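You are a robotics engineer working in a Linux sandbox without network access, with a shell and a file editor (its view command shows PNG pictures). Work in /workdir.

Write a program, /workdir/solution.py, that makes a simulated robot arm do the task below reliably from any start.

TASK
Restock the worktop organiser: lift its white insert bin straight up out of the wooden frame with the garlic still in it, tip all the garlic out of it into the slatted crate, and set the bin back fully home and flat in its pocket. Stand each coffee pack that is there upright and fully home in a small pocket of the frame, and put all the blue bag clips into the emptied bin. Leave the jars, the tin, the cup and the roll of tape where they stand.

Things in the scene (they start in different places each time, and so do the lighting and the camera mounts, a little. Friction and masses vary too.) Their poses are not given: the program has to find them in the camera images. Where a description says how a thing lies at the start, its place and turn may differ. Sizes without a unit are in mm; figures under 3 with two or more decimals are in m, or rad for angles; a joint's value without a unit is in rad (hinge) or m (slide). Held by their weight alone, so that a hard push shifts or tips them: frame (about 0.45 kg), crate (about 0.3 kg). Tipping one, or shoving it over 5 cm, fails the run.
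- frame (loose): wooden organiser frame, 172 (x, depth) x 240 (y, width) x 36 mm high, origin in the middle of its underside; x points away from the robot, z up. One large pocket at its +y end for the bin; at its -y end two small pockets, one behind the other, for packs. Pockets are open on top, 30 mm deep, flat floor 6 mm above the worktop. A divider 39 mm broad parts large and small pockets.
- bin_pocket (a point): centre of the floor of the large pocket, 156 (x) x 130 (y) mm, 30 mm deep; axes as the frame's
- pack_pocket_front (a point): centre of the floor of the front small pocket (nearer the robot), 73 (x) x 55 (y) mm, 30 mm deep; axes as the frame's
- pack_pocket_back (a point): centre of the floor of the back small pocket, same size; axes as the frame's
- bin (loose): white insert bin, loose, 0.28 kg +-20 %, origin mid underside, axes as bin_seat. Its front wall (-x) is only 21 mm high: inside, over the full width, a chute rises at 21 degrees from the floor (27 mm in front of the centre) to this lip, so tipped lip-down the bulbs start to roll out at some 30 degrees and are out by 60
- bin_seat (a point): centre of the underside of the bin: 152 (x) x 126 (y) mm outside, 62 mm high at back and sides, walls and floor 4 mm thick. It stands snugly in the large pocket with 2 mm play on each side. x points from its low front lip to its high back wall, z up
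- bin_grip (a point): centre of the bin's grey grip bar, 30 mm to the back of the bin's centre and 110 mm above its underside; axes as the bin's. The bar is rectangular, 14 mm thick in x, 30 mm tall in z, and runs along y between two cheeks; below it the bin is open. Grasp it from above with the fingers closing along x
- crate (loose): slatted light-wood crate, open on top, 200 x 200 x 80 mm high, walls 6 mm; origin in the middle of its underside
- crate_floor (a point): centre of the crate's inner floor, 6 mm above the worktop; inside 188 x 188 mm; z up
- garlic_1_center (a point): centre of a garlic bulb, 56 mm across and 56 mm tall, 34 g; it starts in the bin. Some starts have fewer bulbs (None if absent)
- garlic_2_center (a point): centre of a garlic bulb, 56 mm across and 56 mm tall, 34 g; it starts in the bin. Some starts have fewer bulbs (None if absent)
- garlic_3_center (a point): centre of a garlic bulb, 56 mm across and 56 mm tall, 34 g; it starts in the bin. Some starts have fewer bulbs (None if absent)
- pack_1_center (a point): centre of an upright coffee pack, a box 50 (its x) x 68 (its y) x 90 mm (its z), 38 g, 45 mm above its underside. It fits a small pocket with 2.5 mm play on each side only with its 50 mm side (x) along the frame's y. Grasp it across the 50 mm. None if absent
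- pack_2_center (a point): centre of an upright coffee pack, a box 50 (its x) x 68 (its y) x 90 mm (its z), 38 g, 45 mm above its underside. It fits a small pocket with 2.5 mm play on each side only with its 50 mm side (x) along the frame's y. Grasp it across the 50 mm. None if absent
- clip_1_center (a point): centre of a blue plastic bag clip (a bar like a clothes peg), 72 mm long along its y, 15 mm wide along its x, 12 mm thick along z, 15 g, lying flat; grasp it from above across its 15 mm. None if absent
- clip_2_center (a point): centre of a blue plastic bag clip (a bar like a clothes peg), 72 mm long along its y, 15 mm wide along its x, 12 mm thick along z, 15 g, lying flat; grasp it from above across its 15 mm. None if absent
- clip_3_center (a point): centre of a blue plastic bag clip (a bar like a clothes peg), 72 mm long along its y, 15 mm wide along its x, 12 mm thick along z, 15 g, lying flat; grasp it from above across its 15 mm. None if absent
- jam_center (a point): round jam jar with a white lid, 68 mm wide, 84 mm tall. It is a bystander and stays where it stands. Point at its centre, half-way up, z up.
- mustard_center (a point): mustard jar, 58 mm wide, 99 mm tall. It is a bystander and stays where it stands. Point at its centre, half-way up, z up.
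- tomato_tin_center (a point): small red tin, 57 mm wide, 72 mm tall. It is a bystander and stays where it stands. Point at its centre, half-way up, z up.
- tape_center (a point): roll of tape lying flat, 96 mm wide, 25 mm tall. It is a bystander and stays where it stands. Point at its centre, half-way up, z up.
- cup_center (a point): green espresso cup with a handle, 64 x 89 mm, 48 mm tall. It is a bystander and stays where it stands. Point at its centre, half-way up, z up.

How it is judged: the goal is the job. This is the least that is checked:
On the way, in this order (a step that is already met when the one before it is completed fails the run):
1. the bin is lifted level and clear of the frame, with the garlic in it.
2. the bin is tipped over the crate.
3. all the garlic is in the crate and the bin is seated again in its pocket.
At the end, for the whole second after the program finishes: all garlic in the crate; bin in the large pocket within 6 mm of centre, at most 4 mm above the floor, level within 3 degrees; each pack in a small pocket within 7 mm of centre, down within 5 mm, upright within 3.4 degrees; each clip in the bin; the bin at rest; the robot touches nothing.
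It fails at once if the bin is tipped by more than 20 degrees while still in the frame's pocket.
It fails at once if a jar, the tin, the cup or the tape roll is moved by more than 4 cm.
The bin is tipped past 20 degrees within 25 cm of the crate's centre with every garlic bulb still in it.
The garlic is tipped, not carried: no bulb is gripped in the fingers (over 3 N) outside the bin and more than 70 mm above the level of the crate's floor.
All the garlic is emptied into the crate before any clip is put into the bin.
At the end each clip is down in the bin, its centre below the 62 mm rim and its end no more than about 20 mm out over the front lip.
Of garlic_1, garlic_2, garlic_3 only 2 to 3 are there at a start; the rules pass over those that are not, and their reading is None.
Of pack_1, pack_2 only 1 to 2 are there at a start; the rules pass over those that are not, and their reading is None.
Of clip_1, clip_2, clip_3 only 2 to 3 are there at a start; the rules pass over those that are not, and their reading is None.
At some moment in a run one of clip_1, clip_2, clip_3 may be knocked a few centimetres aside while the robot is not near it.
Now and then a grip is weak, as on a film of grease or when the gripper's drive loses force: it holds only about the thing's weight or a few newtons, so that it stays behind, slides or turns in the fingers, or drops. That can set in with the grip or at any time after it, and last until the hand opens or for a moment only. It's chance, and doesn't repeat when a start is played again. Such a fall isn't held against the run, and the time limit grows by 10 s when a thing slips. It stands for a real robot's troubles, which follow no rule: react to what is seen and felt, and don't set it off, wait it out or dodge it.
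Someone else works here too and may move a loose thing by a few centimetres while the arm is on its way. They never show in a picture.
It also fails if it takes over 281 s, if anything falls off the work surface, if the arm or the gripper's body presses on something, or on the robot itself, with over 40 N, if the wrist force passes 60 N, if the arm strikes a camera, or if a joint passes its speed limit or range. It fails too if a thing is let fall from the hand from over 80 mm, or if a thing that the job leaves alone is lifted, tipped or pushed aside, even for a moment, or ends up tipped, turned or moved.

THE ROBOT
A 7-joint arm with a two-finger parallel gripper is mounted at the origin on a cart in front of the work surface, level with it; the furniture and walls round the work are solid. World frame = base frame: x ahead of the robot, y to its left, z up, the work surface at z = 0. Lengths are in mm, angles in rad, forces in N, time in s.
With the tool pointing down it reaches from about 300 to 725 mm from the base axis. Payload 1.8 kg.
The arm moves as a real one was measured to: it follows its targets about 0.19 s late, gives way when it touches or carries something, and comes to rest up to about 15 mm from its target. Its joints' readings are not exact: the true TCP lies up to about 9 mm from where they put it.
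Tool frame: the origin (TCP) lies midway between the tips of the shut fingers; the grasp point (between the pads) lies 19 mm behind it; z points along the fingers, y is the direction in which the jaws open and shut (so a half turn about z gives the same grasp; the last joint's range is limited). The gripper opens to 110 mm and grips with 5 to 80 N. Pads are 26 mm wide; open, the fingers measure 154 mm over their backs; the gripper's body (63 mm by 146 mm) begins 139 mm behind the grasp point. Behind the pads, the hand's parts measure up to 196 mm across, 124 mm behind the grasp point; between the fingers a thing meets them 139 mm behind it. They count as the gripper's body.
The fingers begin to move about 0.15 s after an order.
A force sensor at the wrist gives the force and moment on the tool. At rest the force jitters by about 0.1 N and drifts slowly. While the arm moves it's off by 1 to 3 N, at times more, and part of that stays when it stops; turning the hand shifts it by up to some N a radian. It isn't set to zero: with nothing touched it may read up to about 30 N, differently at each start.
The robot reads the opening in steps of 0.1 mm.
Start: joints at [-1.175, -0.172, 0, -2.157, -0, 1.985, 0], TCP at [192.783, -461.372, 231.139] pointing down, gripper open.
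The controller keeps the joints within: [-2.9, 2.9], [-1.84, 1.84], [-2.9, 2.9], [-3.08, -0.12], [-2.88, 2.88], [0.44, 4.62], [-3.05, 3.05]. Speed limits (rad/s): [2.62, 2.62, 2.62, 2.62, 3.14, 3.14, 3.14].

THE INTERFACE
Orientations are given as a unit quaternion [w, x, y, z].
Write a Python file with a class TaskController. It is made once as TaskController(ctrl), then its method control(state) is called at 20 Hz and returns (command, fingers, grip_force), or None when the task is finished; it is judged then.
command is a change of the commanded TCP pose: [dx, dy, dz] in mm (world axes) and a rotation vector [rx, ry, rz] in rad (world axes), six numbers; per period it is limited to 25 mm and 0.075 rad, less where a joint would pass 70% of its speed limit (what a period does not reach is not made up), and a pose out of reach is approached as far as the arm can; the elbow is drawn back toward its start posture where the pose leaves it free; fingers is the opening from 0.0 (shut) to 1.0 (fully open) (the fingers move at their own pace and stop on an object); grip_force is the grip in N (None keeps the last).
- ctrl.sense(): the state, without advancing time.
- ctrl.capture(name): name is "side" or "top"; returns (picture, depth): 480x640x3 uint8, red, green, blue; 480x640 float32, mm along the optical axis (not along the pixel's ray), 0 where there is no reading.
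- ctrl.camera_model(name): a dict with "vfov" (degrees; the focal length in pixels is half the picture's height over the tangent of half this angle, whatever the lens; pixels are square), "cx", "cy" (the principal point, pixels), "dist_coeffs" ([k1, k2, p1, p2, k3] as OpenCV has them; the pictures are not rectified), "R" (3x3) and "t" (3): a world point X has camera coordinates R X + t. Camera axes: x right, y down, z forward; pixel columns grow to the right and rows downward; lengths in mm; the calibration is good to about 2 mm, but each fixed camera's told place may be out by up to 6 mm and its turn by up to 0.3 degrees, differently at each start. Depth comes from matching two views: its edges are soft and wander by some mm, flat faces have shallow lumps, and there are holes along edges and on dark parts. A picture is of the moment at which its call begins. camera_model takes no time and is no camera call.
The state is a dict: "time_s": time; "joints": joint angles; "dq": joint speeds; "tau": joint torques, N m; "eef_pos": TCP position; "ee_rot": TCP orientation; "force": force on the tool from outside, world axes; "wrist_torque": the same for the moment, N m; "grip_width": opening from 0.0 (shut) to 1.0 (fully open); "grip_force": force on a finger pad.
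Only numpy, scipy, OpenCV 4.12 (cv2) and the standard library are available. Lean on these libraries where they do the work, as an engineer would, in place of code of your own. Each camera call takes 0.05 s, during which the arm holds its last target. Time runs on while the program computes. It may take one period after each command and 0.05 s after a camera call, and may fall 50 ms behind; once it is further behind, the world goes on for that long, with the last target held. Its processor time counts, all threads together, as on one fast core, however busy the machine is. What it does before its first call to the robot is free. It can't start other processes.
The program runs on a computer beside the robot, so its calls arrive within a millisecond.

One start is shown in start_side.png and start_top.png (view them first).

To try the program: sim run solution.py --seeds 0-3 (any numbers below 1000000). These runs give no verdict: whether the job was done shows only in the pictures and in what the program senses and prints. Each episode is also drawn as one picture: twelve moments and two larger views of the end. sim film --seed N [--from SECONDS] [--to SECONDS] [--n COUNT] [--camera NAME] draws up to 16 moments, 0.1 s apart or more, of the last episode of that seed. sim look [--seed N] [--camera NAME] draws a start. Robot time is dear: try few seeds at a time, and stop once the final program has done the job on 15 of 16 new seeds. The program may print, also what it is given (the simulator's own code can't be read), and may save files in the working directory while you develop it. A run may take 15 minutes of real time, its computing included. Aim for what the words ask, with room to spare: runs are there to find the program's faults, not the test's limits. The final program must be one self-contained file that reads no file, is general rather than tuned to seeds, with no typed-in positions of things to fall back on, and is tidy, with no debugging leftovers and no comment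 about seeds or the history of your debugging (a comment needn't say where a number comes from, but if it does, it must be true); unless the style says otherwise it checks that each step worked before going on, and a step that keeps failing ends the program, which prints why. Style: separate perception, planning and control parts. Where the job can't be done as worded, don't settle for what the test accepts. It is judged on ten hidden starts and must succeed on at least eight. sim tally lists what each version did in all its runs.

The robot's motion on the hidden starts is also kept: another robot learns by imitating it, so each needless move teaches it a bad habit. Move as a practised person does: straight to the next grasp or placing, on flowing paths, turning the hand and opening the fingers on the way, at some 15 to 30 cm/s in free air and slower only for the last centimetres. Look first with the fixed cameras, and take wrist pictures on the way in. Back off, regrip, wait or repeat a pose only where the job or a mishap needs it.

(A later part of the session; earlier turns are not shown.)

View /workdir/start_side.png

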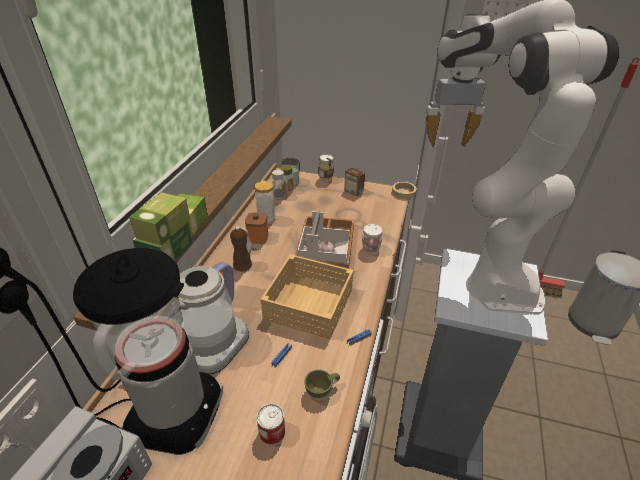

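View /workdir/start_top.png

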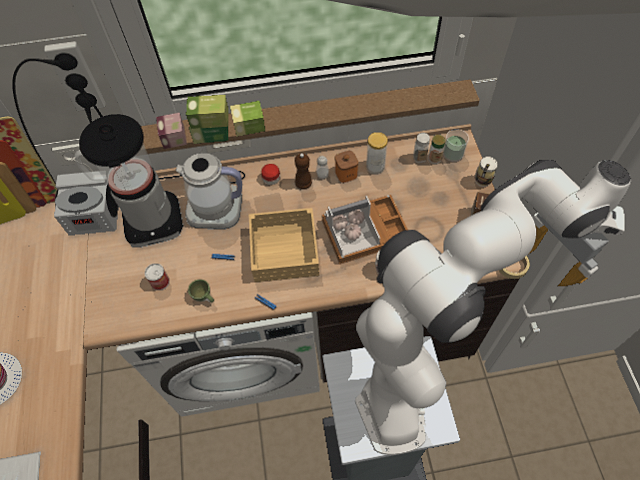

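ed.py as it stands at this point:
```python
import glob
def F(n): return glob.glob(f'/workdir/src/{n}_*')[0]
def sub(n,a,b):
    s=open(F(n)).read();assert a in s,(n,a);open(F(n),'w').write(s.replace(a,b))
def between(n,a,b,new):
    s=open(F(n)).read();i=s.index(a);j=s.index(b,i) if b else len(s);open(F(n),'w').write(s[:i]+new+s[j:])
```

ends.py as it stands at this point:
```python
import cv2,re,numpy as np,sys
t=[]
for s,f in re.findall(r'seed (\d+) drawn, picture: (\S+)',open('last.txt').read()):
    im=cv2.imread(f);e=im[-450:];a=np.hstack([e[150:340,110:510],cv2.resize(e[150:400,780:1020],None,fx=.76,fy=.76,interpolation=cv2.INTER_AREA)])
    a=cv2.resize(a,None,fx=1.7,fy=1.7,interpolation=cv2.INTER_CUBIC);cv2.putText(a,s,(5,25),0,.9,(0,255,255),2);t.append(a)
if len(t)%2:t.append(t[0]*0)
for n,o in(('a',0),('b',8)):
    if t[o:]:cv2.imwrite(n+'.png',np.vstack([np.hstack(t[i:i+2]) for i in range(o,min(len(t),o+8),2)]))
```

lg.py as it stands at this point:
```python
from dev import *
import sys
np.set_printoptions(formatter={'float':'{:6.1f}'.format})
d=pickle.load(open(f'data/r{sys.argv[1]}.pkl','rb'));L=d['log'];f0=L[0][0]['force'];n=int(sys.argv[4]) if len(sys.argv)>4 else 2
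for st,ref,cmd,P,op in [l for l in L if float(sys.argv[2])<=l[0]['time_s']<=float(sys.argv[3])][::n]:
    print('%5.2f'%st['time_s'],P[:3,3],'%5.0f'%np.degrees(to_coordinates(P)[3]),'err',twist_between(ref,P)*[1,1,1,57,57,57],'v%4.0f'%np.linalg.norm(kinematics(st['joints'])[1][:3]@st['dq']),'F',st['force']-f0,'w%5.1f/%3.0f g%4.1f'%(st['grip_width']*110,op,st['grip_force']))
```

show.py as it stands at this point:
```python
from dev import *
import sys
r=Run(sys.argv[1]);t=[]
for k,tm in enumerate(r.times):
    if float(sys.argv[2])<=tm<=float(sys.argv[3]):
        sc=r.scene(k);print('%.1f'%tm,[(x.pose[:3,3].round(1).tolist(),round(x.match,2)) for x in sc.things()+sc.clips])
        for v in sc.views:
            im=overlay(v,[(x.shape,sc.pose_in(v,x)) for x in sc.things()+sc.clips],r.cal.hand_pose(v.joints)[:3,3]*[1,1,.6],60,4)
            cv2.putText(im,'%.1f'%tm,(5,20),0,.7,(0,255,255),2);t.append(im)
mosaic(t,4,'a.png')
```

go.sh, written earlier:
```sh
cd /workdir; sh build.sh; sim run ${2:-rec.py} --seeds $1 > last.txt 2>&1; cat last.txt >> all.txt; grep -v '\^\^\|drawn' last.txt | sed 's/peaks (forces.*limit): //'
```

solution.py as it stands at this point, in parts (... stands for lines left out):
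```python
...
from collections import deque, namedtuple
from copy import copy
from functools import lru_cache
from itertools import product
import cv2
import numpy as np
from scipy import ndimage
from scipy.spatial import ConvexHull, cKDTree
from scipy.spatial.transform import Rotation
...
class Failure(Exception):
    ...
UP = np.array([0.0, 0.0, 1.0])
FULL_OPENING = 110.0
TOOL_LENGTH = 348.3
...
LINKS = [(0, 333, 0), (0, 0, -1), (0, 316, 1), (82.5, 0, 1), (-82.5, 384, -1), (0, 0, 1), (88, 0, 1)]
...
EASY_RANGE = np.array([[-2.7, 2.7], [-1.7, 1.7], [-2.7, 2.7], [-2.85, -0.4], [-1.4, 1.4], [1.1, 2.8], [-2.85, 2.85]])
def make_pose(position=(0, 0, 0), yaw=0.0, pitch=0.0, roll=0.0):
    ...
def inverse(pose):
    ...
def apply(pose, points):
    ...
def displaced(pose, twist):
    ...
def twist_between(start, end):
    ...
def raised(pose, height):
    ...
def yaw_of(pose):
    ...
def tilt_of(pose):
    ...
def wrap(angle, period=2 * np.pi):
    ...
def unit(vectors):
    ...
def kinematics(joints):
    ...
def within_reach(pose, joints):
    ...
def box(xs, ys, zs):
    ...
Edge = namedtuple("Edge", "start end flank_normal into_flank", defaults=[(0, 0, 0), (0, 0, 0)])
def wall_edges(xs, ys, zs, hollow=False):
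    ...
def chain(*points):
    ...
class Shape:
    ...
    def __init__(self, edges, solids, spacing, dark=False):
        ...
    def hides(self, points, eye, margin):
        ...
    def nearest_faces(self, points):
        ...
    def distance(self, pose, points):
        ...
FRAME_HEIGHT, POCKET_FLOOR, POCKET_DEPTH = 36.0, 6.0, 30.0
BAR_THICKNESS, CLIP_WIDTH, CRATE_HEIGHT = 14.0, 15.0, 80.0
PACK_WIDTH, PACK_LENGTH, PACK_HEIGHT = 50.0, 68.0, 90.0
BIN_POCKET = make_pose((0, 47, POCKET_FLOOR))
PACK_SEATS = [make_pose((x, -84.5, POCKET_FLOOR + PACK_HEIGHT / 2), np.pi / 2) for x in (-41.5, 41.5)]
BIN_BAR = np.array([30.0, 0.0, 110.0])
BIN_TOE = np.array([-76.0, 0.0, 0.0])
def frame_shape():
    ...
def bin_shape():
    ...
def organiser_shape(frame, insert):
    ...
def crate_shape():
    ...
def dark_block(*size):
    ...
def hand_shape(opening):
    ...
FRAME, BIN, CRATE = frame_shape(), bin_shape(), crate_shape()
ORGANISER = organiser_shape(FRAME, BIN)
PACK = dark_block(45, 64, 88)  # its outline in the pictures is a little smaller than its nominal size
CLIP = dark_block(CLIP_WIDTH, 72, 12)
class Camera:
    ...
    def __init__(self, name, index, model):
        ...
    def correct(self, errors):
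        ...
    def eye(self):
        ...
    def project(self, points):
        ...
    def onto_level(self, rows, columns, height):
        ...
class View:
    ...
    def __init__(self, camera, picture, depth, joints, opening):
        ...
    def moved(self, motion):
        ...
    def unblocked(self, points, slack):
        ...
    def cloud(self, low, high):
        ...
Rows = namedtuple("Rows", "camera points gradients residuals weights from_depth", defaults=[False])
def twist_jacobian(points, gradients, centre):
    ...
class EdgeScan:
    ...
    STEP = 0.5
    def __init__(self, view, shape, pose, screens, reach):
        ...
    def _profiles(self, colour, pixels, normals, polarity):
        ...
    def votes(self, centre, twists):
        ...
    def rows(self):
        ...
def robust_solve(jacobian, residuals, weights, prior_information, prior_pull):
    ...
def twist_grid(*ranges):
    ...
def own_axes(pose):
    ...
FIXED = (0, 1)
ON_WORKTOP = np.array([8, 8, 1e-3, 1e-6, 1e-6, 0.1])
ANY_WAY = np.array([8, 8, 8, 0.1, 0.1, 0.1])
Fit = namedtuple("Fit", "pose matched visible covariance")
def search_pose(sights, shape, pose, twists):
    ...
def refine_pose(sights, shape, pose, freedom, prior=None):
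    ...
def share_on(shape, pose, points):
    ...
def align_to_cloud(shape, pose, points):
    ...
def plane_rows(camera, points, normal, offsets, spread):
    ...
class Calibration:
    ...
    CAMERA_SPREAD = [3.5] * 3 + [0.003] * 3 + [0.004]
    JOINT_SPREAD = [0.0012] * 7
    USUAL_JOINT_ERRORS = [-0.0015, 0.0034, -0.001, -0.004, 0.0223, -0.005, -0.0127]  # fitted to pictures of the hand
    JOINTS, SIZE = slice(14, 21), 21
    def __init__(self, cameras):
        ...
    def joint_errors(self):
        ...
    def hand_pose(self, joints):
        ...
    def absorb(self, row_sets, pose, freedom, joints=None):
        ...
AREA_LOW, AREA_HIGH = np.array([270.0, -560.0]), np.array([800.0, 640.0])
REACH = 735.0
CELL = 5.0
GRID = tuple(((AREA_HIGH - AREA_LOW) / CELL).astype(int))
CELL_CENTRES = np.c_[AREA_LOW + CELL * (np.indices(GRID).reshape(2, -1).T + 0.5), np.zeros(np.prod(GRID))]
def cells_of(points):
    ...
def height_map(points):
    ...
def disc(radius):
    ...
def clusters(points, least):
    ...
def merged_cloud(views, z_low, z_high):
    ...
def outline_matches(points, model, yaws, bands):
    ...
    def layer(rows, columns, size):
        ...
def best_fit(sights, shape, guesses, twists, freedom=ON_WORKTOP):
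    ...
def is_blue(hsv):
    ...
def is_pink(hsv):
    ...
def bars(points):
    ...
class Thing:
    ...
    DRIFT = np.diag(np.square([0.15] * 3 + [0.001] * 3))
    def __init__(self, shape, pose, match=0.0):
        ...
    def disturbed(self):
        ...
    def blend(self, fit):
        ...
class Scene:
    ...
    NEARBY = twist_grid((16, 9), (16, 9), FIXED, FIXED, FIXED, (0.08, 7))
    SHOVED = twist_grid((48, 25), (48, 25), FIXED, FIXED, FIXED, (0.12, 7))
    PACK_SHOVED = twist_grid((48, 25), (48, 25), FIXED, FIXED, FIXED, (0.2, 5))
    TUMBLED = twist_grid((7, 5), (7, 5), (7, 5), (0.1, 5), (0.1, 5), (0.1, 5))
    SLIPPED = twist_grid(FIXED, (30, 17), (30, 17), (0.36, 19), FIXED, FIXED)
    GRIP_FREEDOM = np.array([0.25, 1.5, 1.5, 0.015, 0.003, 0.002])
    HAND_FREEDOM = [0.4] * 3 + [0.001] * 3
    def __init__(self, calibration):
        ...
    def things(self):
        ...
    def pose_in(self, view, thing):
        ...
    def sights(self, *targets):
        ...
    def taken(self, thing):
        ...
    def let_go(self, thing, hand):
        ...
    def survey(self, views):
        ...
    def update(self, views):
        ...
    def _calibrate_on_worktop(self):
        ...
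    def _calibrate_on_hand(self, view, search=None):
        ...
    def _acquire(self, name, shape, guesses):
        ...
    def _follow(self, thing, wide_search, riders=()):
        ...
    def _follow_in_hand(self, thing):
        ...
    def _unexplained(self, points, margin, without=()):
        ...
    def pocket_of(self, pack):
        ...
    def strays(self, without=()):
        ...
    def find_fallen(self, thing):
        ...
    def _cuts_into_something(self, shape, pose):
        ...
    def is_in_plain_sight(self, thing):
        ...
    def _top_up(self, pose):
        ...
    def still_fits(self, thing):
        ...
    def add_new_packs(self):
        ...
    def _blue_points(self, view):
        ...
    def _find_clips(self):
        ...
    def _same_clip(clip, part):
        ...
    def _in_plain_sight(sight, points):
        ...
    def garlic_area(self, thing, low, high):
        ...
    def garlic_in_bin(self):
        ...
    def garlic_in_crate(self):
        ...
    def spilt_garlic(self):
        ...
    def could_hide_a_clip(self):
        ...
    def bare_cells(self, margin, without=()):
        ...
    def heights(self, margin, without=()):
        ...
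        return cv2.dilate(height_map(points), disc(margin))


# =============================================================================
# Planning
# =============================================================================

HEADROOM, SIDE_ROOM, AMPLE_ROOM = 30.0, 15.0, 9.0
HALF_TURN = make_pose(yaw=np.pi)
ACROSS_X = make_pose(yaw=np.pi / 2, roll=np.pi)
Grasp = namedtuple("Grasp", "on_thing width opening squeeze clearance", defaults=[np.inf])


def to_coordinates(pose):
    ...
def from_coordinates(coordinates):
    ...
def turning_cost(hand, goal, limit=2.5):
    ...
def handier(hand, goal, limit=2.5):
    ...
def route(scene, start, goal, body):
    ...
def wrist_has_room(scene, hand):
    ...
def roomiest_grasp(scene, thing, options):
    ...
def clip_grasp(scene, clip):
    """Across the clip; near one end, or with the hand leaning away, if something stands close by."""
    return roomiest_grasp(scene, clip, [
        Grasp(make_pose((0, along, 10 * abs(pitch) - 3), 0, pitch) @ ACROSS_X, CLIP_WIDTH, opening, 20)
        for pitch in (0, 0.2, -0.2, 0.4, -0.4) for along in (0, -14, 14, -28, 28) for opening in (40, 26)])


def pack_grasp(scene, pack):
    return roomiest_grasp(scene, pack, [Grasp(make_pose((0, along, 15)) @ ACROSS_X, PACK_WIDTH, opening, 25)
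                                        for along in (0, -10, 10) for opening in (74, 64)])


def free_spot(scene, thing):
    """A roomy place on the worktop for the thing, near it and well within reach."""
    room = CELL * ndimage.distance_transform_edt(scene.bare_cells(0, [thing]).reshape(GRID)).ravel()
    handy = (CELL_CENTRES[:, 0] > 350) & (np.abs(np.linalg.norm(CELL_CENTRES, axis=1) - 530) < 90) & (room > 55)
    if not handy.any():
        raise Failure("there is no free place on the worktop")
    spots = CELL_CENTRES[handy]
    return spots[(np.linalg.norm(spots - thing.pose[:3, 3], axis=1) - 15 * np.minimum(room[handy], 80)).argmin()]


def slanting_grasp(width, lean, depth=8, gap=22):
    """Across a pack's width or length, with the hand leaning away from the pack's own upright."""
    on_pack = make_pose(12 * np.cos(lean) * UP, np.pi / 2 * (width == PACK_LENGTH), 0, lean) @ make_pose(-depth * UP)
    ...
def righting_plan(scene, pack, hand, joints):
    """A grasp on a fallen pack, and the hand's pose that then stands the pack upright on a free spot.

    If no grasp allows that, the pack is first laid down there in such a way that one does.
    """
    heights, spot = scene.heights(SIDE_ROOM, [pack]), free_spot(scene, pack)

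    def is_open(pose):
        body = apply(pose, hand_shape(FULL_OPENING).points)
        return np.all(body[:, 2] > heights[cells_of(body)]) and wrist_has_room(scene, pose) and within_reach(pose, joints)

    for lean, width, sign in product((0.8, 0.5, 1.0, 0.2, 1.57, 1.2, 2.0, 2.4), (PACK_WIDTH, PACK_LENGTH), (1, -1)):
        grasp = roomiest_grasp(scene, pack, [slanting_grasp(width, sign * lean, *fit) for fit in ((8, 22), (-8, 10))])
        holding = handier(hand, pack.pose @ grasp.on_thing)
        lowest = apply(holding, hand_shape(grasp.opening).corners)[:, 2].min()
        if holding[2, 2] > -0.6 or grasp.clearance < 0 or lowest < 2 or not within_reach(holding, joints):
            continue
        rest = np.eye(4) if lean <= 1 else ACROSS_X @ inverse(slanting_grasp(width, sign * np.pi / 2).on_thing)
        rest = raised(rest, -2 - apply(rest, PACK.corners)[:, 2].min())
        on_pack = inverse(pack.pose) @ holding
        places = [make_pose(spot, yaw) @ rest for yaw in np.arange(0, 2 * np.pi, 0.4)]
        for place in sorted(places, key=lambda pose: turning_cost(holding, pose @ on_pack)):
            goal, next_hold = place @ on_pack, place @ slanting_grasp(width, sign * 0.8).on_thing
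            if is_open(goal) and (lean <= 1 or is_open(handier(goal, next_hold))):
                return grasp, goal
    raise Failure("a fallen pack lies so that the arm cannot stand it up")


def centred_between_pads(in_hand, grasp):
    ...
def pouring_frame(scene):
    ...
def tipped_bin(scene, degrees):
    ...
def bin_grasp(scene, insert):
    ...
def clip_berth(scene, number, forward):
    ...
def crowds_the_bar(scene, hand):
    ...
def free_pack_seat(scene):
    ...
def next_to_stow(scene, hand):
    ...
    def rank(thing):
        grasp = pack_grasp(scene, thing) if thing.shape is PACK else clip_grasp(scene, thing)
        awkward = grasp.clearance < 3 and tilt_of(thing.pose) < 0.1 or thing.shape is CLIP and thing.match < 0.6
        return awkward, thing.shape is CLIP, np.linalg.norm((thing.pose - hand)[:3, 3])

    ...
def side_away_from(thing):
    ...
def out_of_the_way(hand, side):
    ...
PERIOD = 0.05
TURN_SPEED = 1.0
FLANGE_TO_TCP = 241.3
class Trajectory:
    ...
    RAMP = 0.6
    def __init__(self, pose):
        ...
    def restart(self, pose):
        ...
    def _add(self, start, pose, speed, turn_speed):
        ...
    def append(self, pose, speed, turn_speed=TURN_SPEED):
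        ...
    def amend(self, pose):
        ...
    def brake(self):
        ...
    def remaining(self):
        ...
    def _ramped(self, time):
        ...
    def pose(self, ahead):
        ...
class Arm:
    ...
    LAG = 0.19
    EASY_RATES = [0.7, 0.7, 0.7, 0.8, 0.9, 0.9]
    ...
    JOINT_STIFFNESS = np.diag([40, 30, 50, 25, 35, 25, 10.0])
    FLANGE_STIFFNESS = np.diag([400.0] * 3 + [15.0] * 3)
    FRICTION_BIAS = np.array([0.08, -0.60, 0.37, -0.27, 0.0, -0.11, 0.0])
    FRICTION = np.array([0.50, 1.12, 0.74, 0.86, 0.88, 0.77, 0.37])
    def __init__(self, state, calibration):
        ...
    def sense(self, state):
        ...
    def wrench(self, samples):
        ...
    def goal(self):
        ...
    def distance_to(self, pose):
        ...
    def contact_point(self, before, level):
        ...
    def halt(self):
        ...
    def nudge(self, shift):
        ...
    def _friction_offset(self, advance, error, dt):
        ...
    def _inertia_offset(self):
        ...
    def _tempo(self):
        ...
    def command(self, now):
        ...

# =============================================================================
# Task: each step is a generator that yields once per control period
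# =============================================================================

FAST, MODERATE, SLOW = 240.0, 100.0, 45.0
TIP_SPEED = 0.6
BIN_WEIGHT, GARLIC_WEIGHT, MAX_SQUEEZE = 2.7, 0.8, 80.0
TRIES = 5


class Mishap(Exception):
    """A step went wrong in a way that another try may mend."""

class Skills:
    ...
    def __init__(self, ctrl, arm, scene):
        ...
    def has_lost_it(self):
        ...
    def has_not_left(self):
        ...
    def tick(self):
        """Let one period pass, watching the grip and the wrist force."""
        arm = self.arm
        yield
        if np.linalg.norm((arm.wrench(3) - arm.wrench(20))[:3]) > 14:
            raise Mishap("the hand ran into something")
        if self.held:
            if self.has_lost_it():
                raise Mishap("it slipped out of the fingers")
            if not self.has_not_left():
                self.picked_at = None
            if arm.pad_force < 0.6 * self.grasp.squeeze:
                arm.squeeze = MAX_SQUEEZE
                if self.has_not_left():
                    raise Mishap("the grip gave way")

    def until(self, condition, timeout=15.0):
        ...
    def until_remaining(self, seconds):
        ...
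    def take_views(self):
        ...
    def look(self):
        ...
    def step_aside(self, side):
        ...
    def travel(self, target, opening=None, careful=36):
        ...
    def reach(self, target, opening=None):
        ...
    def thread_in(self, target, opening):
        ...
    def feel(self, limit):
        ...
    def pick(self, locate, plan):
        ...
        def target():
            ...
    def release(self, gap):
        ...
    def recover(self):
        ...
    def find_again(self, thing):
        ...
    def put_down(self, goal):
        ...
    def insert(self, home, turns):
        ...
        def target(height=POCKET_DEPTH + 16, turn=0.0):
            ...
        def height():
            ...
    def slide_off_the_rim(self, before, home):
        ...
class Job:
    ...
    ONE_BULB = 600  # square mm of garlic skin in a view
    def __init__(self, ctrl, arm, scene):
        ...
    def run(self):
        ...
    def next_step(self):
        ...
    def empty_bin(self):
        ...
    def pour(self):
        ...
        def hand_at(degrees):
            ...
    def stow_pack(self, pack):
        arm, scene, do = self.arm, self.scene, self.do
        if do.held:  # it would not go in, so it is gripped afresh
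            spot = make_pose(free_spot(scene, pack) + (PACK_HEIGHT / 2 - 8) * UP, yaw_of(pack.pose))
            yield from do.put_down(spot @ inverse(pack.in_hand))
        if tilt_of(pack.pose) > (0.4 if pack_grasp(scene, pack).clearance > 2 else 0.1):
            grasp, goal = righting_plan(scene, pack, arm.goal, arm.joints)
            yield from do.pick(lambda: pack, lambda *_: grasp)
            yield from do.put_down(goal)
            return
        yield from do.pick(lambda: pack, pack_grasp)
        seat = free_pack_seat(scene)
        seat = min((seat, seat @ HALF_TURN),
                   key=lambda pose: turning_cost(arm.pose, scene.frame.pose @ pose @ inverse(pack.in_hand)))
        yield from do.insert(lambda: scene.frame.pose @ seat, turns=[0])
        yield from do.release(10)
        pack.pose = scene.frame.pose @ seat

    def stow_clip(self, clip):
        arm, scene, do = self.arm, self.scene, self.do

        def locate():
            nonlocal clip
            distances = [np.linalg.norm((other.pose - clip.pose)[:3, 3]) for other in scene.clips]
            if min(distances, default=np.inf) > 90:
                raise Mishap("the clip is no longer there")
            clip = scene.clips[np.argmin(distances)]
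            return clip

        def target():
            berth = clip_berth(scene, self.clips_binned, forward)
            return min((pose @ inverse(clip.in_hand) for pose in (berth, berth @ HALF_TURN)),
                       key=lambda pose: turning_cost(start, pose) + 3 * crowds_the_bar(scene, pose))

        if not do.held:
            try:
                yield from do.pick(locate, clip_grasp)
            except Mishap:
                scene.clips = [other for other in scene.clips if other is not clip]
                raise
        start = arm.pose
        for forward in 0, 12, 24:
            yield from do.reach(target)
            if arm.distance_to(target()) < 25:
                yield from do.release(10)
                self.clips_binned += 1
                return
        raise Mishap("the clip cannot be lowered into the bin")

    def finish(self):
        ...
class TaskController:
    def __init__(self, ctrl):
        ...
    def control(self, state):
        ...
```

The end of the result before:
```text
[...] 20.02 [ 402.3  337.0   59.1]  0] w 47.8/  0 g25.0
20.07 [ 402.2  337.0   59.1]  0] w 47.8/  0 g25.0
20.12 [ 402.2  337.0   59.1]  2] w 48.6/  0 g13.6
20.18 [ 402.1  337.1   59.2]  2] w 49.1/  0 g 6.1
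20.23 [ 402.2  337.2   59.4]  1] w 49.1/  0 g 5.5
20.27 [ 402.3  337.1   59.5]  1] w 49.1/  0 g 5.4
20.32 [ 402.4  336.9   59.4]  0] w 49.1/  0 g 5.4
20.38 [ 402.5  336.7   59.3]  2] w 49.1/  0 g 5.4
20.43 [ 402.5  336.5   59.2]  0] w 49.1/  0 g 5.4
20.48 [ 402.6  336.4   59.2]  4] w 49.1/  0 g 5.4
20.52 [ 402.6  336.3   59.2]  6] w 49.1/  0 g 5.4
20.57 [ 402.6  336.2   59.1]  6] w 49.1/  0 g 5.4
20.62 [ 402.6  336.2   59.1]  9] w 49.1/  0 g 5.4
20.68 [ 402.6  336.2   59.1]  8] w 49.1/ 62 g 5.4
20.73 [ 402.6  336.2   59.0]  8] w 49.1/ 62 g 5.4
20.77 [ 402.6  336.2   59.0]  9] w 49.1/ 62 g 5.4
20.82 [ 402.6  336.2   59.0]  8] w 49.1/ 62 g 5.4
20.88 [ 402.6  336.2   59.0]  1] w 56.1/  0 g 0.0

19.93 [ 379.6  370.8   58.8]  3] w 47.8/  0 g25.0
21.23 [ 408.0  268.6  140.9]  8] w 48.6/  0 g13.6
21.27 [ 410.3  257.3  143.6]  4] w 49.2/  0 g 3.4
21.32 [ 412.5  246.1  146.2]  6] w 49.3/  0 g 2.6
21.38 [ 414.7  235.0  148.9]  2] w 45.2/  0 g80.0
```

```bash
cd /workdir && python - <<'E'
from ed import *
sub(6,"arm.squeeze = MAX_SQUEEZE","arm.squeeze = 4 / 3 * self.grasp.squeeze")
sub(6,"BIN_WEIGHT, GARLIC_WEIGHT, MAX_SQUEEZE = 2.7, 0.8, 80.0","BIN_WEIGHT, GARLIC_WEIGHT = 2.7, 0.8")
between(4,"def pack_grasp","def free_spot",'''def pack_grasp(scene, pack):
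    """Across the pack's width; off-centre or less deep if something stands close by."""
    return roomiest_grasp(scene, pack, [
        Grasp(make_pose((0, along, height)) @ ACROSS_X, PACK_WIDTH, opening, 25)
        for height in (15, 26) for along in (0, -10, 10) for opening in (74, 62)])


def needs_righting(scene, pack):
    """Whether the pack has fallen over, or stands too close to something to be gripped across its width."""
    return tilt_of(pack.pose) > 0.4 or pack_grasp(scene, pack).clearance < LEAST_ROOM


''')
sub(4,"HEADROOM, SIDE_ROOM, AMPLE_ROOM = 30.0, 15.0, 9.0","HEADROOM, SIDE_ROOM = 30.0, 15.0  # in transit\nAMPLE_ROOM, LEAST_ROOM = 9.0, 2.0  # round the fingers at a grasp")
sub(4,"grasp.clearance < 3 and","grasp.clearance < LEAST_ROOM and")
sub(4,"""    for lean, width, sign in product((0.8, 0.5, 1.0, 0.2, 1.57, 1.2, 2.0, 2.4), (PACK_WIDTH, PACK_LENGTH), (1, -1)):""",
"""    leans = sorted((0, 0.25, 0.5, 0.8, 1), key=lambda lean: abs(lean - tilt_of(pack.pose) / 2)) + [1.57, 1.2, 2, 2.4]
    for lean, width, sign in product(leans, (PACK_WIDTH, PACK_LENGTH), (1, -1)):""")
sub(4,"A grasp on a fallen pack, and the hand's pose that then stands the pack upright on a free spot.","A grasp on a fallen or hemmed-in pack, and the hand's pose that then stands it upright on a free spot.")
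sub(4,'"a fallen pack lies so that the arm cannot stand it up"','"a pack lies so that the fingers cannot get at it"')
sub(6,"if tilt_of(pack.pose) > (0.4 if pack_grasp(scene, pack).clearance > 2 else 0.1):","if needs_righting(scene, pack):")
sub(6,"""            yield from do.reach(target)
            if arm.distance_to(target()) < 25:
""","""            try:
                yield from do.reach(target)
            except Mishap:
                fell_into_bin = do.has_lost_it() and np.linalg.norm((arm.pose - target())[:2, 3]) < 12
                if not fell_into_bin:
                    raise
            if do.has_lost_it() or arm.distance_to(target()) < 25:
""")
E
rm data/r*; sh go.sh 55,64-74 | grep -v ' w[0-9]'; python ends.py
```

```text
seed 55: ran (55.98 s, 1.18 s of it while the program computed)
  {'wrist_N': 8.0, 'joint_speed': 0.51}; upsets: ['crate was moved 21 mm at 7.0 s']
  printed:
    Done: 1 pack(s) and 2 clips put away
    key 17009
seed 64: ran (54.24 s, 0.54 s of it while the program computed)
  {'wrist_N': 7.76, 'joint_speed': 0.54}; upsets: ['crate was moved 25 mm at 3.5 s']
  printed:
    Done: 1 pack(s) and 3 clips put away
    key 17255
seed 65: ran (49.62 s, 0.67 s of it while the program computed)
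  {'wrist_N': 8.04, 'joint_speed': 0.52}; upsets: ['clip_3 knocked at 30.8 s']
  printed:
    Mishap at 34.3 s: the clip is no longer there
    DBG look around True False
    Done: 1 pack(s) and 2 clips put away
    key 16802
seed 66: ran (46.39 s, 0.54 s of it while the program computed)
  {'wrist_N': 6.85, 'joint_speed': 0.53}; upsets: ['crate was moved 17 mm at 6.5 s']
  printed:
    Done: 1 pack(s) and 2 clips put away
    key 16264
seed 67: ran (41.77 s, 0.57 s of it while the program computed)
  {'wrist_N': 8.04, 'joint_speed': 0.54}
  printed:
    Done: 1 pack(s) and 2 clips put away
    key 15910
seed 68: ran (67.13 s, 0.68 s of it while the program computed)
  {'wrist_N': 8.27, 'joint_speed': 0.51}; upsets: ['crate was moved 26 mm at 8.0 s', 'clip_3 knocked at 28.9 s']
  printed:
    Done: 2 pack(s) and 3 clips put away
    key 15078
seed 69: ran (52.17 s, 0.72 s of it while the program computed)
  {'wrist_N': 7.02, 'joint_speed': 0.54}; upsets: ['crate was moved 24 mm at 2.2 s']
  printed:
    DBG contact [0.5 0.5] [-0.9 -0.7  4.9] [546.  234.2 122.1]
    DBG contact [0.1 0.9] [0.5 0.2 2.5] [545.6 233.8 122.1]
    DBG contact [0.2 1. ] [-0.1  0.1  2.9] [545.8 233.4 122. ]
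    Done: 1 pack(s) and 2 clips put away
    key 15003
seed 70: ran (67.78 s, 0.72 s of it while the program computed)
  {'wrist_N': 8.49, 'joint_speed': 0.5}; upsets: ['crate was moved 34 mm at 8.5 s']
  printed:
    Mishap at 20.5 s: the grip gave way
    Done: 2 pack(s) and 3 clips put away
    key 15559
seed 71: ran (52.45 s, 0.7 s of it while the program computed)
  {'wrist_N': 7.44, 'joint_speed': 0.52}; upsets: ['crate was moved 26 mm at 2.7 s']
  printed:
    Done: 1 pack(s) and 3 clips put away
    key 14752
seed 72: ran (39.22 s, 0.47 s of it while the program computed)
  {'wrist_N': 12.38, 'joint_speed': 0.5}; upsets: ['crate was moved 23 mm at 6.4 s', 'clip_2 knocked at 33.3 s']
  printed:
    Mishap at 26.2 s: the fingers met something on the way down
    Mishap at 29.1 s: the fingers met something on the way down
    Mishap at 32.0 s: the fingers met something on the way down
    Mishap at 34.9 s: the fingers met something on the way down
    Mishap at 37.8 s: the fingers met something on the way down
    Stopped: a step failed 5 times running: the fingers met something on the way down
    key 16048
seed 73: ran (55.39 s, 0.64 s of it while the program computed)
  {'wrist_N': 8.95, 'joint_speed': 0.5}; upsets: ['clip_2 knocked at 14.9 s']
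  printed:
    Done: 2 pack(s) and 2 clips put away
    key 14695
seed 74: ran (69.53 s, 0.73 s of it while the program computed)
  {'wrist_N': 8.26, 'joint_speed': 0.51}; upsets: ['clip_2 knocked at 30.5 s']
  printed:
    Mishap at 18.3 s: the grip gave way
    Mishap at 39.7 s: the grip gave way
    Done: 2 pack(s) and 3 clips put away
    key 15114
12 run
```

```bash
cd /workdir && grep -A9 'seed 72: ran' last.txt | cut -c1-120; python lg.py 16048 25 26.4 2;  python show.py 16048 23 31 | cut -c1-5,130-; cp a.png c.png; python show.py 16802 28 42 | cut -c1-5,130-
```

View /workdir/c.png

```text
seed 72: ran (39.22 s, 0.47 s of it while the program computed)
  peaks (forces smoothed over 0.04 s; joint_speed as a share of its limit): {'wrist_N': 12.38, 'joint_speed': 0.5}; upse
  printed:
      4.6 got bin w11.7 at [ 612.8 -238.7   92.9] frame [ 576.  -281.3] rel [ 0.1 47.   6. ] m0.00
      14.5 put bin w11.7 at [ 612.9 -238.9   92.8] frame [ 575.7 -281.3] rel [ 0.2 46.9  5.8] m0.00
      18.0 got pack w47.8 at [ 392.5 -278.3   58.6] frame [ 575.5 -280.9] rel [-181.3  -27.9   45. ] m0.86
      23.1 put pack w47.8 at [ 518.4 -357.5   64.5] frame [ 575.3 -280.7] rel [-42.1 -84.5  50.9] m0.86
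    Mishap at 26.2 s: the fingers met something on the way down
    Mishap at 29.1 s: the fingers met something on the way down
    Mishap at 32.0 s: the fingers met something on the way down
25.02 [ 448.8 -457.4   64.2]   -43 err [   0.1    3.6    3.4   -0.1    0.1    1.1] v  99 F [  -0.5    0.8    0.2] w 40.0/ 40 g 0.0
25.12 [ 447.5 -458.4   56.6]   -44 err [   0.7    5.3    3.6   -0.0    0.2    1.0] v  70 F [  -0.3    4.7    1.2] w 40.0/ 40 g 0.0
25.22 [ 447.3 -458.5   49.8]   -45 err [   1.5    6.7    4.7   -0.0    0.2    0.7] v  69 F [   0.0    5.2    1.4] w 40.0/ 40 g 0.0
25.32 [ 447.1 -458.7   42.7]   -45 err [   1.5    6.9    5.6   -0.1    0.2    0.5] v  71 F [  -0.7    4.5    1.0] w 40.0/ 40 g 0.0
25.42 [ 446.9 -458.8   35.0]   -45 err [   1.3    6.8    6.0   -0.1    0.2    0.5] v  79 F [  -0.1    4.7    1.4] w 40.0/ 40 g 0.0
25.52 [ 446.9 -458.7   27.0]   -45 err [   1.3    6.9    5.8   -0.1    0.2    0.5] v  82 F [   0.2    4.5    1.3] w 40.0/ 40 g 0.0
25.62 [ 447.1 -458.3   19.3]   -45 err [   1.5    7.3    5.2   -0.0    0.2    0.5] v  75 F [   0.4    4.4    1.0] w 40.0/ 40 g 0.0
25.72 [ 447.6 -457.8   12.8]   -45 err [   2.0    7.8    4.2    0.1    0.2    0.5] v  58 F [   0.2    4.1    0.6] w 40.0/ 40 g 0.0
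25.82 [ 447.9 -457.5    8.1]   -45 err [   2.4    8.2    3.0    0.2    0.1    0.5] v  39 F [   0.2    4.4    0.5] w 40.0/ 40 g 0.0
25.92 [ 448.2 -457.2    5.3]   -45 err [   2.6    8.5    1.9    0.2    0.1    0.5] v  19 F [  -0.1    5.0    1.1] w 40.0/ 40 g 0.0
26.02 [ 448.5 -457.0    4.2]   -45 err [   3.0    8.7    1.2    0.3    0.0    0.5] v   7 F [  -0.3    5.1    1.4] w 40.0/ 40 g 0.0
26.12 [ 448.8 -456.9    4.1]   -45 err [   3.2    8.8    1.1    0.3   -0.0    0.5] v   1 F [  -0.1    6.2    1.6] w 40.0/ 40 g 0.0
26.22 [ 448.8 -456.8    4.1]   -45 err [   3.3    8.8    1.1    0.3   -0.0    0.5] v   1 F [  -0.2    6.5    1.6] w 40.0/ 40 g 0.0
26.32 [ 448.8 -456.9    4.1]   -45 err [  -0.0   -0.0    0.0    0.0    0.0   -0.0] v   3 F [   0.0    6.7    1.5] w 40.0/ 40 g 0.0
24.8 1.7, 204.5, 6.0], 1), ([455.4, -475.6, 6.0], 1), ([492.5, 470.4, 6.0], 1)]
27.3 1.8, 204.5, 6.0], 1), ([455.5, -475.6, 6.0], 1), ([492.5, 470.4, 6.0], 1)]
27.8 1.8, 204.5, 6.0], 1), ([455.6, -475.4, 6.0], 1), ([492.5, 470.5, 6.0], 1)]
30.2 1.8, 204.5, 6.0], 1), ([455.6, -475.5, 6.0], 1), ([492.6, 470.5, 6.0], 1)]
30.7 1.8, 204.5, 6.0], 1), ([455.5, -475.7, 6.0], 1), ([492.6, 470.5, 6.0], 1)]
28.5 11.3, 469.4, 6.0], 1)]
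34.2 
35.4 
36.2 
36.9 
37.9 51.4, 485.9, 6.0], 1)]
39.2 1.4, 485.9, 6.0], 0.85)]
```

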